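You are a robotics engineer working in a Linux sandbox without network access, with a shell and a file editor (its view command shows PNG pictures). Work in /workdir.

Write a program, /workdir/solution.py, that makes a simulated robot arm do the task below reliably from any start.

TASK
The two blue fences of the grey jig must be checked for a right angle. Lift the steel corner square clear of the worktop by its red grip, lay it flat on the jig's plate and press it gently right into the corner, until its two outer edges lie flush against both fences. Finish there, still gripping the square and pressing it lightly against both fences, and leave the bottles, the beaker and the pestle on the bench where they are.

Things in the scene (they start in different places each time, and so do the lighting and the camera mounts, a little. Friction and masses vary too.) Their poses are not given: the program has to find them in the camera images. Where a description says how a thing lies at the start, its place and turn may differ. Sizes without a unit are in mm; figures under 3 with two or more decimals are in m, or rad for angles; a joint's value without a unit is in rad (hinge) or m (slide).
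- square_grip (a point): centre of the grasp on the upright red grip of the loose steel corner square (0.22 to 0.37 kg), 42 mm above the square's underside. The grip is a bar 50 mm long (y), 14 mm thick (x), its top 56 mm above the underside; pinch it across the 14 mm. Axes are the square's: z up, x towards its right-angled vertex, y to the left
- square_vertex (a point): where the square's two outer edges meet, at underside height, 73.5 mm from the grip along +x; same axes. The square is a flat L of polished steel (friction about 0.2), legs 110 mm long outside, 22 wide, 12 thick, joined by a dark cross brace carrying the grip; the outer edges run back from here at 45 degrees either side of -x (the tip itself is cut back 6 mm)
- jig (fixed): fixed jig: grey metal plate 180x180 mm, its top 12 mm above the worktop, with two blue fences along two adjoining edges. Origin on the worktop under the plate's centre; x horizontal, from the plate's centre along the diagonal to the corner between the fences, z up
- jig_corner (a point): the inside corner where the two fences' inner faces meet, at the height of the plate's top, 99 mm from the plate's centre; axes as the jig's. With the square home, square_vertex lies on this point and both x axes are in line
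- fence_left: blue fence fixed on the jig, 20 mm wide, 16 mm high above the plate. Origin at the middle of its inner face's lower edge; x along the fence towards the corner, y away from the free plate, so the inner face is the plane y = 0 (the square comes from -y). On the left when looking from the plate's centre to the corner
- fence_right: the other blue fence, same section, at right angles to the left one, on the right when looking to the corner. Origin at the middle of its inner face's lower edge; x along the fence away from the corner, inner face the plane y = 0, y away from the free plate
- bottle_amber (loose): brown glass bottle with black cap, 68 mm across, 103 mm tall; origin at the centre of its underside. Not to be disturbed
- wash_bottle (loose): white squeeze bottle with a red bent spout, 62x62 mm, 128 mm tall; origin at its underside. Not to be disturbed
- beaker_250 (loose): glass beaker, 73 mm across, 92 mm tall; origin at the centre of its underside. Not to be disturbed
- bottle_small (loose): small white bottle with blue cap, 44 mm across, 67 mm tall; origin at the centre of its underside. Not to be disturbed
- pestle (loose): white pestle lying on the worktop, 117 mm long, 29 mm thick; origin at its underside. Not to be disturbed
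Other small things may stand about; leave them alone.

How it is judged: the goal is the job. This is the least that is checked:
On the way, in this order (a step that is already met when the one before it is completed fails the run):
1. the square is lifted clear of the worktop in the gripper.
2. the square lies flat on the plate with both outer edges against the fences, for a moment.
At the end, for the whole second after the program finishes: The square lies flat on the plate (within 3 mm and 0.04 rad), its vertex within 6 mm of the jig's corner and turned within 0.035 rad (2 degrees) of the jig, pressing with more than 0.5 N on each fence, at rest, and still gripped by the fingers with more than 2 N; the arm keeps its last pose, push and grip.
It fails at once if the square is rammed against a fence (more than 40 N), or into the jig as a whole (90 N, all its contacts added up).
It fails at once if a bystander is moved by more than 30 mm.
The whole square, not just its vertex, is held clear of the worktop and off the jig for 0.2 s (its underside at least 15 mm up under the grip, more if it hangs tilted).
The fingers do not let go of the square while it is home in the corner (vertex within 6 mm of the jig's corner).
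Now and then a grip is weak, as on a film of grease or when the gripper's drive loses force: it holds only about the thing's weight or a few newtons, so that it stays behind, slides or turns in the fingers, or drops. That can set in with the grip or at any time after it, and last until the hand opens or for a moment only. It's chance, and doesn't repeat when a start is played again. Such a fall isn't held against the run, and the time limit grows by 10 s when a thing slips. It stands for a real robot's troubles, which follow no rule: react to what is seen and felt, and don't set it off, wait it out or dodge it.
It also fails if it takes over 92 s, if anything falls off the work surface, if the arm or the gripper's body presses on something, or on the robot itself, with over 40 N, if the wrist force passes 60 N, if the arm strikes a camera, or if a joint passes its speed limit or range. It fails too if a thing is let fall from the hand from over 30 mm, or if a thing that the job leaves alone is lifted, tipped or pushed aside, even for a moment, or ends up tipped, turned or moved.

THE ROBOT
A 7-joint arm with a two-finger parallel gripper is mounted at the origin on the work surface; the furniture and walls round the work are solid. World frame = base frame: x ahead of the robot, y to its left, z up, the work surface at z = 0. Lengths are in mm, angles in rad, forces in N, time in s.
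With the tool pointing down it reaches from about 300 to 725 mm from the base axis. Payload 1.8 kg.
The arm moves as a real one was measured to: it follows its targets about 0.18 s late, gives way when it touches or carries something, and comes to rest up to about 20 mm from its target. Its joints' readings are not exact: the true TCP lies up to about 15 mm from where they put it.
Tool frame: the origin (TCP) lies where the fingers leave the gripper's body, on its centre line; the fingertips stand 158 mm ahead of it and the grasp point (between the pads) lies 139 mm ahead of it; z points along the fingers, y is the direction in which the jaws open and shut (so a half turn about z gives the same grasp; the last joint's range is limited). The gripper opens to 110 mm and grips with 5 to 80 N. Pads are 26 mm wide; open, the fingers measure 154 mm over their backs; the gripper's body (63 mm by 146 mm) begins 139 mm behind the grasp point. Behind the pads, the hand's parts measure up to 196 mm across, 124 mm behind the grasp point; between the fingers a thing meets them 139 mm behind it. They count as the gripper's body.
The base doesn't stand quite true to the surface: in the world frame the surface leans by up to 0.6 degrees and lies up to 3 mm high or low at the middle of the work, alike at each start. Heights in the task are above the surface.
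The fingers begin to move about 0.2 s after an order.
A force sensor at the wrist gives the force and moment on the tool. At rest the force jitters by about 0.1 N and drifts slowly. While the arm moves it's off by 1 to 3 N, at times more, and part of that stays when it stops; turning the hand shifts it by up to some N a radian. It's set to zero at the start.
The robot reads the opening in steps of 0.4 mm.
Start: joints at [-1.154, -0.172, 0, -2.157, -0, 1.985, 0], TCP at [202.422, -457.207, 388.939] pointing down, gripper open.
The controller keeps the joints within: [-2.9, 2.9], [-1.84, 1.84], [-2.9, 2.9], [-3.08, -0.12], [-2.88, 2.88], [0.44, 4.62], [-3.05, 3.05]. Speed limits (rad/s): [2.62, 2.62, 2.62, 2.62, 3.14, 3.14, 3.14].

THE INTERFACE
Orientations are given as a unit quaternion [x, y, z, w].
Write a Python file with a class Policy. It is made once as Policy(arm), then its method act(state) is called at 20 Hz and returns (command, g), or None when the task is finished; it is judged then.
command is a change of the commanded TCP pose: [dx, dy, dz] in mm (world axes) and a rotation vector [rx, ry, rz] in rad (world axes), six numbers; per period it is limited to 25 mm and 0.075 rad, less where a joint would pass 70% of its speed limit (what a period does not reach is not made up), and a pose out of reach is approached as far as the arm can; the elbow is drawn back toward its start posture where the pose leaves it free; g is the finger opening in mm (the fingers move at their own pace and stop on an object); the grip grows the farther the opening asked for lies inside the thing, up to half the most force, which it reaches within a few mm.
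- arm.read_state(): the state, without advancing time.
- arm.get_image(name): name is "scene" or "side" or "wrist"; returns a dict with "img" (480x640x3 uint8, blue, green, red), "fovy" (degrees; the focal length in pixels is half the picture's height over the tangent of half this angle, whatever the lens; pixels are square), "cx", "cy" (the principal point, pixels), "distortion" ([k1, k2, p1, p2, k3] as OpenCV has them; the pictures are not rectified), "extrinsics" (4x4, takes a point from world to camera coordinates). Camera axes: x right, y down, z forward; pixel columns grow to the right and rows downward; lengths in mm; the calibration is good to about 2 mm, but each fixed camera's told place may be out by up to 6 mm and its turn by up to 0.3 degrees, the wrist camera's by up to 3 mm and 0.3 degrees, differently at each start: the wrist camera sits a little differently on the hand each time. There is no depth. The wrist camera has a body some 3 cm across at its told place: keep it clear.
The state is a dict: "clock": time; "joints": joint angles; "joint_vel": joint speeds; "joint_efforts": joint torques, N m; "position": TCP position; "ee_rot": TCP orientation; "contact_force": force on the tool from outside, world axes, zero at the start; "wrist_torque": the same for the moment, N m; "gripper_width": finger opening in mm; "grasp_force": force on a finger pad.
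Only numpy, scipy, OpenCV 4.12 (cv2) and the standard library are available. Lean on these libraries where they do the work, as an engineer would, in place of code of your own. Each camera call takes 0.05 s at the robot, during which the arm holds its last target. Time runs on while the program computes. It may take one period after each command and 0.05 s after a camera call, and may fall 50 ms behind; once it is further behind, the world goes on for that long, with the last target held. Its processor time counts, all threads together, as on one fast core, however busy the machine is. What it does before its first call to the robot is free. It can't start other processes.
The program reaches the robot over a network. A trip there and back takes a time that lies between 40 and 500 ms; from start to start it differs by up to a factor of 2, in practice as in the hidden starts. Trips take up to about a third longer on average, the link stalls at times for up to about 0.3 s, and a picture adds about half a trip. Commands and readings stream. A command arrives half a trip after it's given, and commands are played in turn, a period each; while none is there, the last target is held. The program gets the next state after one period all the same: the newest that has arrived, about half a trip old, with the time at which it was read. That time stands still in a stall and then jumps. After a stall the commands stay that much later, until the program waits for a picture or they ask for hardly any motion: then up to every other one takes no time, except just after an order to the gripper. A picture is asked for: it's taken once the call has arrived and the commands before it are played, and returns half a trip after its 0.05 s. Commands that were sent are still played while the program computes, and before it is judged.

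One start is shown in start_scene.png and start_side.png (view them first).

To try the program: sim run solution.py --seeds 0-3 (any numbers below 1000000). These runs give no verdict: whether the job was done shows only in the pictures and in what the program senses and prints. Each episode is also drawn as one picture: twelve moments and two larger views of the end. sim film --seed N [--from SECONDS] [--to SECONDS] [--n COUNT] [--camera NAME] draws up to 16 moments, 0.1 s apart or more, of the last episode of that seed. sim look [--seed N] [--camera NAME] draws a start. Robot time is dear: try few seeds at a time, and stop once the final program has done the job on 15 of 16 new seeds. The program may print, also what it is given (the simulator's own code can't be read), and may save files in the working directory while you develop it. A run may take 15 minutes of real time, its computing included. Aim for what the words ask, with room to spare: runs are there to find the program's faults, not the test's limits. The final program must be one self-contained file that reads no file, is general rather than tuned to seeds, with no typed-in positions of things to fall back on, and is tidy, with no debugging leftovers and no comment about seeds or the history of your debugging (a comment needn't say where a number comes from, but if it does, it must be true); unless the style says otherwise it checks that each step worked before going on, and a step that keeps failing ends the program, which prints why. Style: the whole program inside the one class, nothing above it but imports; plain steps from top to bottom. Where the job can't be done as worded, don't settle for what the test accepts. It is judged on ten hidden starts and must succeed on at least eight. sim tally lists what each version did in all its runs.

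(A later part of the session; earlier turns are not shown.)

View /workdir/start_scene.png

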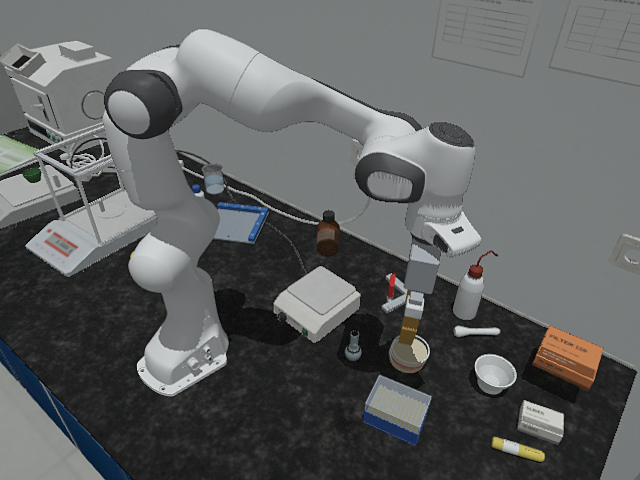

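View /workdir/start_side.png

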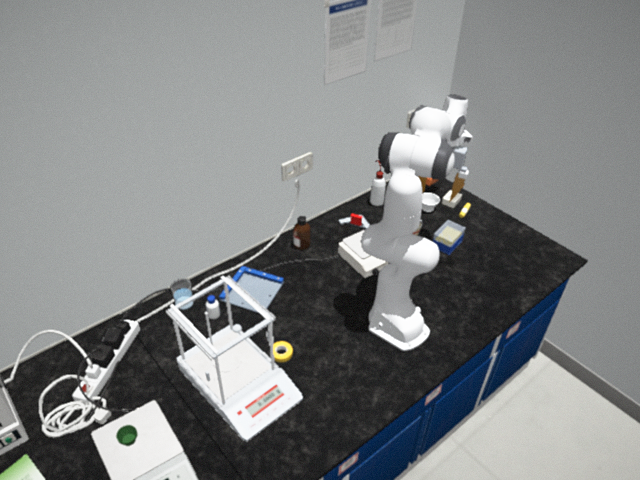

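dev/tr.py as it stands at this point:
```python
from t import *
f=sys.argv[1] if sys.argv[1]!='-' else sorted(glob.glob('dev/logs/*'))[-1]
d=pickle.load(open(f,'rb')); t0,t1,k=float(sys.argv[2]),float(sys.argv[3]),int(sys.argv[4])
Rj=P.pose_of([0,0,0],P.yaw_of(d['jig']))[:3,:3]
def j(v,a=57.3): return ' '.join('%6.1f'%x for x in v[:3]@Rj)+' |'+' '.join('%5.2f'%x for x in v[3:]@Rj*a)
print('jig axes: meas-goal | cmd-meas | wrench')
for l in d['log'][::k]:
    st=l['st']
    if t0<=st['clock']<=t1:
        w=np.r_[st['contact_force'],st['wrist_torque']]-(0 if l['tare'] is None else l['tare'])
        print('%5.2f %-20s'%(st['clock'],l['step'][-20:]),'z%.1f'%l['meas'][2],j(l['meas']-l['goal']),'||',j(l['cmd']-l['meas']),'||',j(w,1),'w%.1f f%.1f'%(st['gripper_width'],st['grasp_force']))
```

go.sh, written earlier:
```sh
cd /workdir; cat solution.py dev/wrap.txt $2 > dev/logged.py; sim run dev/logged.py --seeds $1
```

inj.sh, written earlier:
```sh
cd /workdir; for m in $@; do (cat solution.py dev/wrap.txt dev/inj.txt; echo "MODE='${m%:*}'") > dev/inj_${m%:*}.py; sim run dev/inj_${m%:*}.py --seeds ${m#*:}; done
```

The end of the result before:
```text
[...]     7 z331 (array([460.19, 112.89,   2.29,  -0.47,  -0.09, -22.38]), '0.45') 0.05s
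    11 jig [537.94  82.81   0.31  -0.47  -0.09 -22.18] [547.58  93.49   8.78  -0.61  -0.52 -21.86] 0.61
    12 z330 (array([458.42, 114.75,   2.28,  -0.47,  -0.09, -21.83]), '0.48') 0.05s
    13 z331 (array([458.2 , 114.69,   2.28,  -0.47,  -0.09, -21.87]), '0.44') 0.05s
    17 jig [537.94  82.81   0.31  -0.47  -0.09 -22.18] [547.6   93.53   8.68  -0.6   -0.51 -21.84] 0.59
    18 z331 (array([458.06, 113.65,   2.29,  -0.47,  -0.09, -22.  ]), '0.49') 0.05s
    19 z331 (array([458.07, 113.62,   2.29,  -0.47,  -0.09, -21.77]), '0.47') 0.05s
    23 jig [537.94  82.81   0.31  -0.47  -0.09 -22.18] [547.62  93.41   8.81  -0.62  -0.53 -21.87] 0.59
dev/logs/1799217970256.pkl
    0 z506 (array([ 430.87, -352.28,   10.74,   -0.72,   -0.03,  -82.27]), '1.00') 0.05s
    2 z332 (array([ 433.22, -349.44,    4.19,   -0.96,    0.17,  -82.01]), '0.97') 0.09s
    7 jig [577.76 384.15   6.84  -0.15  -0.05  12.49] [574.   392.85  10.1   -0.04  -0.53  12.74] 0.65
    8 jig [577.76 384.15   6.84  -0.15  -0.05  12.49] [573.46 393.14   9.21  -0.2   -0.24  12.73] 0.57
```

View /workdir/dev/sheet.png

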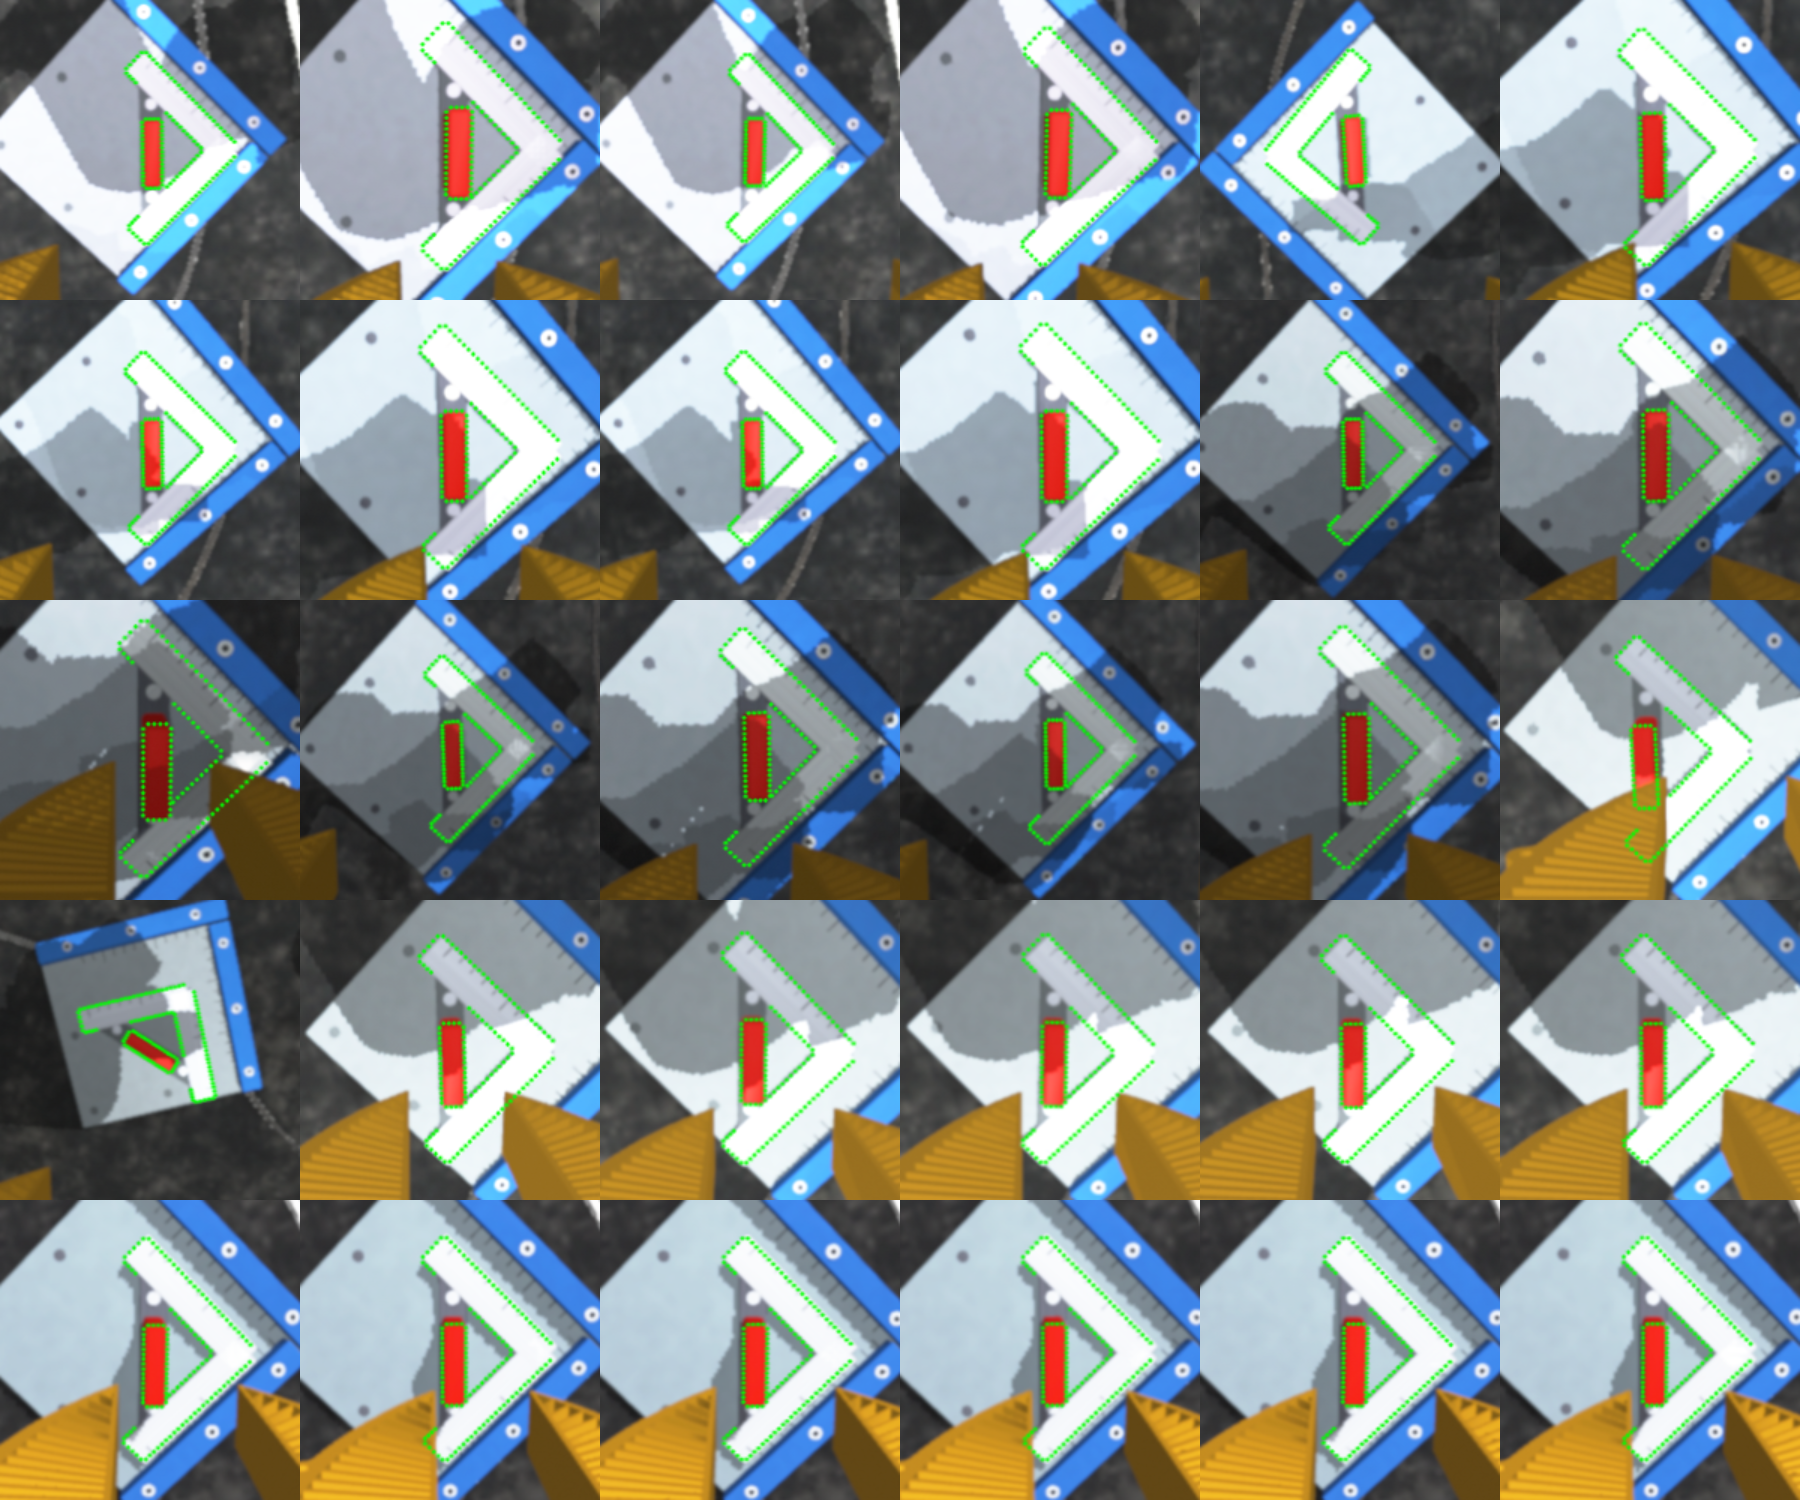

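```bash
cd /workdir; python3 - <<'E'
s=open('dev/inj.txt').read(); s=s[:s.index("    def job(s)")]; open('dev/inj.txt','w').write(s)
s=open('dev/wrap.txt').read(); s=s.replace("if q > 0.3 or s.holding: print","if 0: print"); open('dev/wrap.txt','w').write(s)
E
bash dev/inj.sh home:11 roll:8 jig:12; bash dev/go.sh 13,14
```

```text
seed 11: ran (69.88 s, 0.17 s of it while the program computed)
  peaks (forces smoothed over 0.04 s; joint_speed as a share of its limit): {'wrist_N': 13.29, 'joint_speed': 0.3}
  printed:
    INJECT 34.5
    Attempt 1 failed at 35.0 s: the grip is weak.
      load [-6.5   0.06  7.95] [-0.01  2.08  0.05] lean err [ 0.7  -0.43  0.13] dz 2.242998414921203
    The square is home: vertex 1.5 mm from the corner, turned 0.0 deg, 4.4 N and 4.5 N on the fences, 7.9 N on the plate, borne 10 mm from the middle.
    /workdir/dev/logs/1799218198109.pkl
seed 11 drawn, picture: /workdir/pics/film_19_11.png
1 run
seed 8: ran (42.65 s, 0.15 s of it while the program computed)
  peaks (forces smoothed over 0.04 s; joint_speed as a share of its limit): {'wrist_N': 15.23, 'joint_speed': 0.21}
  printed:
      load [-8.04 -1.49  9.53] [-0.46  2.47  0.1 ] lean err [ 1.11  0.05 -0.42] dz 5.223359582221974
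    The square is home: vertex 0.3 mm from the corner, turned -0.5 deg, 6.7 N and 4.6 N on the fences, 9.5 N on the plate, borne 33 mm from the middle.
    /workdir/dev/logs/1799218229326.pkl
seed 8 drawn, picture: /workdir/pics/film_20_8.png
1 run
seed 12: ran (89.55 s, 0.59 s of it while the program computed)
  peaks (forces smoothed over 0.04 s; joint_speed as a share of its limit): {'wrist_N': 16.04, 'joint_speed': 0.27}
  printed:
    INJECT 19.9583
    Attempt 1 failed at 20.9 s: the square has dropped out of the fingers.
      load [-5.71  1.76  7.64] [0.49 1.78 0.04] lean err [ 0.2  -1.02  0.08] dz 4.272573766008264
    Attempt 2 failed at 54.6 s: the square is not seated (vertex 1.4 mm from the corner, turned -0.1 deg, 2.8 N and 5.2 N on the fences, 7.6 N on the plate, borne 20 mm from the middle).
      load [-7.03  1.57  8.32] [ 0.56  2.02 -0.06] lean err [-0.07  0.68  0.26] dz 2.633504237828191
    The square is home: vertex 0.7 mm from the corner, turned 0.2 deg, 3.8 N and 6.0 N on the fences, 8.3 N on the plate, borne 42 mm from the middle.
    /workdir/dev/logs/1799218288977.pkl
seed 12 drawn, picture: /workdir/pics/film_21_12.png
1 run
seed 13: ran (71.9 s, 0.2 s of it while the program computed)
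  peaks (forces smoothed over 0.04 s; joint_speed as a share of its limit): {'wrist_N': 17.16, 'joint_speed': 0.44}
  printed:
      load [-7.77 -0.16  7.24] [-0.14  3.09  0.11] lean err [ 0.16 -1.83  0.17] dz 3.894079817485931
    Attempt 1 failed at 37.1 s: the square is not seated (vertex 1.4 mm from the corner, turned -0.0 deg, 5.5 N and 5.3 N on the fences, 7.2 N on the plate, borne 78 mm from the middle).
      load [-6.69 -0.48  7.11] [-0.31  2.21  0.07] lean err [ 0.6  -0.75  0.05] dz 2.3477471090287736
    The square is home: vertex 1.5 mm from the corner, turned -0.0 deg, 5.0 N and 4.3 N on the fences, 7.1 N on the plate, borne 24 mm from the middle.
    /workdir/dev/logs/1799218340833.pkl
seed 14: ran (44.09 s, 0.13 s of it while the program computed)
  peaks (forces smoothed over 0.04 s; joint_speed as a share of its limit): {'wrist_N': 15.43, 'joint_speed': 0.49}
  printed:
      load [-9.73 -0.38 10.67] [-0.15  3.26  0.12] lean err [ 1.03 -0.87  0.03] dz 3.8096299996650487
    The square is home: vertex 1.0 mm from the corner, turned -0.1 deg, 7.2 N and 6.5 N on the fences, 10.7 N on the plate, borne 6 mm from the middle.
    /workdir/dev/logs/1799218322437.pkl
seed 13 drawn, picture: /workdir/pics/film_23_13.png
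seed 14 drawn, picture: /workdir/pics/film_23_14.png
2 run
```

```bash
cd /workdir; python3 dev/tr.py dev/logs/1799218340833.pkl 21 37.2 5 | cut -c1-6,22-
```

```text
jig ax cmd-meas | wrench
21.20       z211.6    0.3   -0.2    4.0 |-0.14 -0.23 -0.02 ||    2.0    0.8    6.2 |-0.36 -2.05 -0.66 ||    4.2   -1.1   -3.2 |-0.04  0.11  0.12 w12.1 f40.0
21.46 /wait z211.6    0.3   -0.2    4.0 |-0.15 -0.23 -0.01 ||    2.0    0.8    6.3 |-0.35 -2.05 -0.67 ||    4.1   -1.0   -3.2 |-0.05  0.12  0.11 w12.1 f40.0
21.51       z211.6    0.3   -0.2    4.0 |-0.16 -0.24 -0.01 ||    2.0    0.8    5.6 |-0.33 -2.03 -0.67 ||    0.0   -0.0    0.0 | 0.00 -0.00 -0.00 w12.1 f40.0
21.96       z211.6    0.3   -0.2    4.0 |-0.17 -0.24 -0.01 ||    1.8    0.9    2.4 |-0.24 -1.91 -0.67 ||   -0.0    0.0    0.2 |-0.01  0.01  0.03 w12.1 f40.0
22.22       z211.6    0.3   -0.2    4.0 |-0.17 -0.25 -0.01 ||    1.6    1.0   -0.7 |-0.16 -1.80 -0.66 ||    0.2   -0.0    0.0 |-0.02 -0.01  0.02 w12.1 f40.0
22.47       z211.5    0.5   -0.2    3.9 |-0.15 -0.30 -0.01 ||    1.3    1.1   -3.7 |-0.11 -1.63 -0.65 ||    0.1    0.0    0.2 | 0.00  0.01  0.02 w12.1 f40.0
22.72       z209.0    0.4   -0.2    1.3 |-0.14 -0.28 -0.02 ||    1.2    1.2   -4.3 |-0.05 -1.51 -0.65 ||    0.4    0.2   -0.2 | 0.01  0.00  0.02 w12.1 f40.0
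22.96       z205.5    0.3   -0.2   -2.2 |-0.16 -0.19 -0.02 ||    1.2    1.3   -4.1 | 0.04 -1.49 -0.64 ||    0.1    0.3   -0.2 | 0.01 -0.00  0.03 w12.1 f40.0
23.07       z204.1    0.2   -0.2   -3.6 |-0.17 -0.16 -0.02 ||    1.1    1.4   -6.0 | 0.12 -1.46 -0.63 ||    0.1    0.4   -0.5 | 0.01 -0.02  0.02 w12.1 f40.0
23.46       z199.3    0.1   -0.3   -8.4 |-0.20 -0.06 -0.01 ||    1.2    1.6   -4.5 | 0.23 -1.52 -0.63 ||    0.2   -0.2   -0.2 | 0.00 -0.04  0.01 w12.1 f40.0
23.69       z196.2   -0.0   -0.3  -11.4 |-0.19 -0.03 -0.01 ||    1.3    1.7   -4.7 | 0.32 -1.53 -0.62 ||   -0.0   -0.3   -0.2 | 0.01 -0.03 -0.01 w12.1 f40.0
23.97       z194.1    0.4   -0.0  -13.6 |-0.13 -0.14 -0.01 ||    0.9    1.5   -5.6 | 0.33 -1.40 -0.62 ||   -0.8   -0.4    2.0 |-0.06  0.04 -0.00 w12.1 f40.0
24.22       z193.7    0.8    0.2  -13.9 |-0.02 -0.34 -0.01 ||    0.2    1.2   -7.6 | 0.25 -1.07 -0.62 ||   -1.1   -0.5    3.1 |-0.06  0.09  0.00 w12.1 f40.0
24.47       z193.4    0.9    0.3  -14.2 | 0.05 -0.48 -0.00 ||   -0.4    1.0   -8.8 | 0.33 -1.01 -0.62 ||   -1.6   -0.9    6.0 |-0.18  0.35  0.02 w12.1 f40.0
24.72       z193.4    0.9    0.3  -14.2 | 0.04 -0.48  0.00 ||   -0.8    0.8   -9.3 | 0.57 -0.99 -0.63 ||   -1.8   -1.1    7.4 |-0.19  0.49 -0.01 w12.1 f40.0
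24.95       z193.4    0.9    0.4  -14.3 | 0.06 -0.53  0.01 ||   -1.2    0.6   -9.1 | 0.76 -0.90 -0.64 ||   -2.3   -1.0    9.1 |-0.31  0.63 -0.01 w12.1 f40.0
25.22       z193.3    1.1    0.5  -14.3 | 0.12 -0.63 -0.01 ||    0.8   -0.1   -8.3 | 0.80 -0.64 -0.62 ||   -2.6   -1.5   10.7 |-0.42  0.77  0.03 w12.1 f40.0
25.45       z193.3    1.3    0.4  -14.4 | 0.25 -0.64 -0.20 ||    2.8   -0.7   -7.1 | 0.77 -0.36 -0.38 ||   -2.2   -1.6   10.9 |-0.49  0.72  0.05 w12.1 f40.0
25.71       z193.3    1.6    0.2  -14.3 | 0.39 -0.63 -0.45 ||    4.9   -1.2   -6.6 | 0.74 -0.11  0.03 ||   -1.4   -0.8    7.9 |-0.23  0.41  0.07 w12.1 f40.0
25.95       z193.3    1.9   -0.1  -14.3 | 0.56 -0.59 -0.77 ||    7.3   -1.1   -6.7 | 0.53 -0.01  0.64 ||   -1.0    0.2    7.1 |-0.04  0.24  0.06 w12.1 f40.0
26.21       z193.3    2.2   -0.7  -14.3 | 0.77 -0.48 -0.85 ||    9.7   -0.4   -7.1 | 0.11 -0.12  1.11 ||   -1.6    0.4    7.1 | 0.03  0.32  0.05 w12.1 f40.0
26.46       z193.3    2.5   -1.2  -14.3 | 0.92 -0.40 -0.73 ||   12.0    0.4   -7.4 |-0.33 -0.30  1.34 ||   -1.7    0.9    7.3 | 0.12  0.31 -0.01 w12.1 f40.0
26.72       z193.3    4.1   -1.7  -14.3 | 0.93 -0.44 -0.42 ||   12.9    1.2   -7.6 |-0.69 -0.25  1.27 ||   -2.0   -0.2    8.0 |-0.07  0.53  0.03 w12.1 f40.0
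26.89       z193.4    5.9   -1.9  -14.3 | 0.96 -0.49 -0.26 ||   13.3    1.4   -7.6 |-0.99 -0.21  1.26 ||   -2.1    0.0    8.5 |-0.15  0.59  0.01 w12.1 f40.0
27.20       z193.4    9.0   -1.5  -14.3 | 1.00 -0.58 -0.14 ||   12.6    0.9   -7.3 |-1.40 -0.03  1.22 ||   -2.1   -0.4    9.1 |-0.28  0.66  0.03 w12.1 f40.0
27.45       z193.4   11.4   -1.0  -14.3 | 1.04 -0.67 -0.09 ||   12.4    0.1   -6.8 |-1.73  0.35  1.21 ||   -2.4   -0.8    9.8 |-0.32  0.86  0.04 w12.1 f40.0
27.70       z193.4   12.0   -0.8  -14.2 | 0.93 -0.67  0.12 ||   13.5   -0.5   -6.0 |-1.83  0.67  1.02 ||   -3.5   -0.9    9.9 |-0.30  1.16  0.09 w12.1 f40.0
27.96       z193.4   12.9   -0.2  -14.2 | 0.68 -0.38  0.26 ||   14.0   -1.3   -5.2 |-1.74  0.45  0.92 ||   -4.4   -0.4    9.8 |-0.18  1.24  0.03 w12.1 f40.0
28.20       z193.4   14.0    0.1  -14.2 | 0.45 -0.01  0.27 ||   14.0   -1.8   -4.6 |-1.57 -0.18  0.92 ||   -5.0   -0.7    9.3 |-0.07  1.24  0.06 w12.1 f40.1
28.44       z193.5   14.9    0.3  -14.2 | 0.30  0.25  0.27 ||   14.1   -2.2   -4.2 |-1.25 -0.95  0.95 ||   -5.5   -0.4    9.1 | 0.07  1.37  0.04 w12.1 f40.1
28.72       z193.5   15.1    0.6  -14.1 | 0.20  0.32  0.37 ||   14.4   -2.6   -3.8 |-0.96 -1.64  0.85 ||   -6.1   -0.1    9.0 | 0.15  1.57 -0.01 w12.1 f40.1
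28.97       z193.5   15.0    0.7  -14.1 | 0.16  0.30  0.44 ||   14.9   -2.7   -3.4 |-0.70 -2.22  0.75 ||   -6.2    0.2    8.8 | 0.25  1.64 -0.02 w12.1 f40.1
29.18       z193.5   15.0    0.8  -14.1 | 0.12  0.28  0.51 ||   15.3   -2.6   -3.1 |-0.40 -2.76  0.62 ||   -6.3    0.4    8.6 | 0.32  1.71 -0.07 w12.1 f40.1
29.44       z193.5   15.0    0.8  -14.1 | 0.09  0.26  0.59 ||   15.6   -2.5   -2.8 |-0.11 -3.28  0.46 ||   -6.5    0.7    8.7 | 0.41  1.75 -0.08 w12.1 f40.1
29.72       z193.6   15.0    0.9  -14.1 | 0.07  0.23  0.63 ||   15.6   -2.3   -2.5 | 0.15 -3.78  0.31 ||   -7.7    0.2    9.4 | 0.24  2.21 -0.10 w12.1 f40.1
29.96       z193.6   15.0    1.0  -14.1 | 0.07  0.21  0.65 ||   15.0   -2.4   -1.8 | 0.43 -4.30  0.20 ||   -9.1   -0.5   10.2 | 0.04  2.68 -0.08 w12.1 f40.1
30.21       z193.6   15.0    1.0  -14.1 | 0.06  0.19  0.68 ||   13.7   -2.9   -0.8 | 0.73 -4.81  0.09 ||  -10.5   -1.3   11.5 |-0.22  3.17 -0.09 w12.1 f40.1
30.47       z193.6   14.7    1.0  -14.1 | 0.11  0.06  0.72 ||   12.1   -3.6    0.9 | 0.99 -5.13 -0.00 ||  -11.4   -1.8   12.6 |-0.42  3.56 -0.08 w12.1 f40.1
30.72       z193.6   13.7    0.5  -14.1 | 0.32 -0.35  0.74 ||   11.1   -3.9    2.7 | 1.00 -5.01 -0.09 ||  -11.1   -1.8   12.3 |-0.43  3.58 -0.08 w12.1 f40.0
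30.97       z193.6   12.5    0.0  -14.0 | 0.57 -0.81  0.75 ||   10.5   -4.1    4.2 | 0.84 -4.54 -0.18 ||  -10.3   -1.0   11.1 |-0.33  3.48 -0.07 w12.1 f40.0
31.21       z193.7   11.5   -0.4  -14.0 | 0.76 -1.18  0.76 ||   10.1   -4.0    5.3 | 0.47 -3.65 -0.28 ||   -9.3   -0.6    9.8 |-0.25  3.34 -0.06 w12.1 f40.1
31.46       z193.7   10.8   -0.7  -14.0 | 0.90 -1.43  0.77 ||    9.9   -3.9    5.8 | 0.06 -2.40 -0.38 ||   -8.1   -0.1    8.5 |-0.10  3.03 -0.03 w12.1 f40.1
31.72       z193.7   10.7   -0.8  -14.0 | 0.91 -1.46  0.77 ||    9.6   -3.8    5.8 |-0.28 -1.23 -0.47 ||   -7.6    0.2    7.6 |-0.00  2.88 -0.06 w12.1 f40.1
31.97       z193.7   10.7   -0.8  -14.0 | 0.91 -1.46  0.77 ||    9.3   -3.7    5.6 |-0.63 -0.08 -0.57 ||   -7.6    0.3    7.7 |-0.02  2.88 -0.05 w12.1 f40.1
32.20       z193.6   10.7   -0.8  -14.0 | 0.90 -1.44  0.77 ||    9.4   -3.4    5.4 |-0.98  1.03 -0.68 ||   -5.9    1.2    6.5 | 0.30  2.27 -0.07 w12.1 f40.1
32.46       z193.7   10.6   -0.9  -13.9 | 0.86 -1.36  0.77 ||   10.6   -2.4    4.2 |-1.33  1.99 -0.87 ||   -2.8    2.6    2.6 | 0.78  1.17 -0.10 w12.1 f40.0
32.70       z194.0   11.3   -0.9  -13.7 | 0.70 -0.97  0.65 ||   12.2   -1.1    1.4 |-1.52  2.12 -1.06 ||   -1.5    2.9    1.0 | 0.88  0.57 -0.07 w12.1 f40.0
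32.96       z194.2   13.2   -0.7  -13.5 | 0.34 -0.15  0.45 ||   13.0   -0.1   -1.5 |-1.37  1.50 -1.10 ||   -1.4    2.2    1.9 | 0.83  0.35 -0.06 w12.1 f40.0
33.19       z194.5   15.1    0.1  -13.1 | 0.05  0.45  0.40 ||   13.7    0.2   -4.0 |-1.16  0.79 -1.23 ||   -2.2    2.2    3.6 | 0.72  0.57 -0.04 w12.1 f40.0
33.46       z194.7   16.5    0.9  -12.9 |-0.21  0.94  0.39 ||   14.1    0.2   -5.5 |-0.85 -0.09 -1.38 ||   -3.9    1.1    6.0 | 0.51  0.98 -0.05 w12.1 f40.0
33.72       z194.7   17.4    1.4  -12.9 |-0.34  1.18  0.38 ||   14.5    0.2   -6.0 |-0.55 -1.05 -1.43 ||   -5.5    1.2    7.7 | 0.45  1.49 -0.05 w12.1 f40.0
33.94       z194.7   17.9    1.8  -13.0 |-0.35  1.21  0.28 ||   14.5    0.3   -5.8 |-0.42 -1.96 -1.36 ||   -6.1    1.3    9.0 | 0.42  1.64 -0.01 w12.1 f40.1
34.21       z194.6   17.9    1.9  -13.0 |-0.36  1.22  0.20 ||   14.7    0.7   -5.2 |-0.32 -2.86 -1.29 ||   -6.6    0.8    9.4 | 0.29  1.83  0.04 w12.1 f40.1
34.44       z194.6   17.9    1.9  -13.0 |-0.36  1.22  0.10 ||   14.9    0.9   -4.7 |-0.21 -3.82 -1.14 ||   -6.6    0.5    9.3 | 0.20  1.74  0.09 w12.1 f40.1
34.72       z194.6   17.9    2.0  -13.0 |-0.36  1.19 -0.03 ||   15.0    0.8   -4.2 |-0.05 -4.81 -0.91 ||   -7.9   -0.5    9.6 |-0.12  2.16  0.14 w12.1 f40.1
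34.97       z194.6   17.6    2.7  -13.0 |-0.57  1.02 -0.05 ||   14.6   -0.3   -3.5 | 0.39 -5.57 -0.76 ||  -10.0   -1.4   11.1 |-0.35  2.94  0.13 w12.1 f40.0
35.22       z194.3   16.9    3.4  -13.3 |-0.82  0.75 -0.02 ||   13.4   -1.8   -1.3 | 0.93 -5.99 -0.63 ||  -12.4   -2.3   14.2 |-0.61  3.85  0.10 w12.1 f40.0
35.46       z193.9   15.2    3.3  -13.7 |-0.78  0.14  0.04 ||   12.5   -2.8    1.5 | 1.29 -5.76 -0.53 ||  -12.7   -2.3   14.1 |-0.55  4.08  0.09 w12.1 f40.0
35.72       z193.7   13.2    2.8  -14.0 |-0.56 -0.57  0.12 ||   11.7   -3.2    4.2 | 1.45 -5.27 -0.48 ||  -12.5   -2.0   13.4 |-0.46  4.06  0.04 w12.1 f40.0
35.97       z193.7   11.9    2.2  -14.0 |-0.27 -1.09  0.15 ||   10.8   -3.4    6.0 | 1.37 -4.58 -0.42 ||  -10.8   -1.6   11.0 |-0.38  3.83  0.05 w12.1 f40.0
36.19       z193.7   10.8    1.7  -14.0 |-0.05 -1.48  0.16 ||   11.8   -2.9    6.0 | 1.15 -4.20 -0.43 ||   -9.5   -0.9    9.4 |-0.29  3.53  0.09 w12.1 f40.1
36.47       z193.7    9.9    1.2  -13.9 | 0.14 -1.80  0.17 ||   12.7   -2.5    6.0 | 0.96 -3.87 -0.44 ||   -7.6   -0.2    7.2 |-0.16  3.06  0.10 w12.1 f40.1
36.70 /wait z193.7    9.9    1.2  -13.9 | 0.16 -1.83  0.17 ||   12.8   -2.4    6.0 | 0.94 -3.85 -0.44 ||   -7.8   -0.2    7.2 |-0.13  3.08  0.11 w12.1 f40.1
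```

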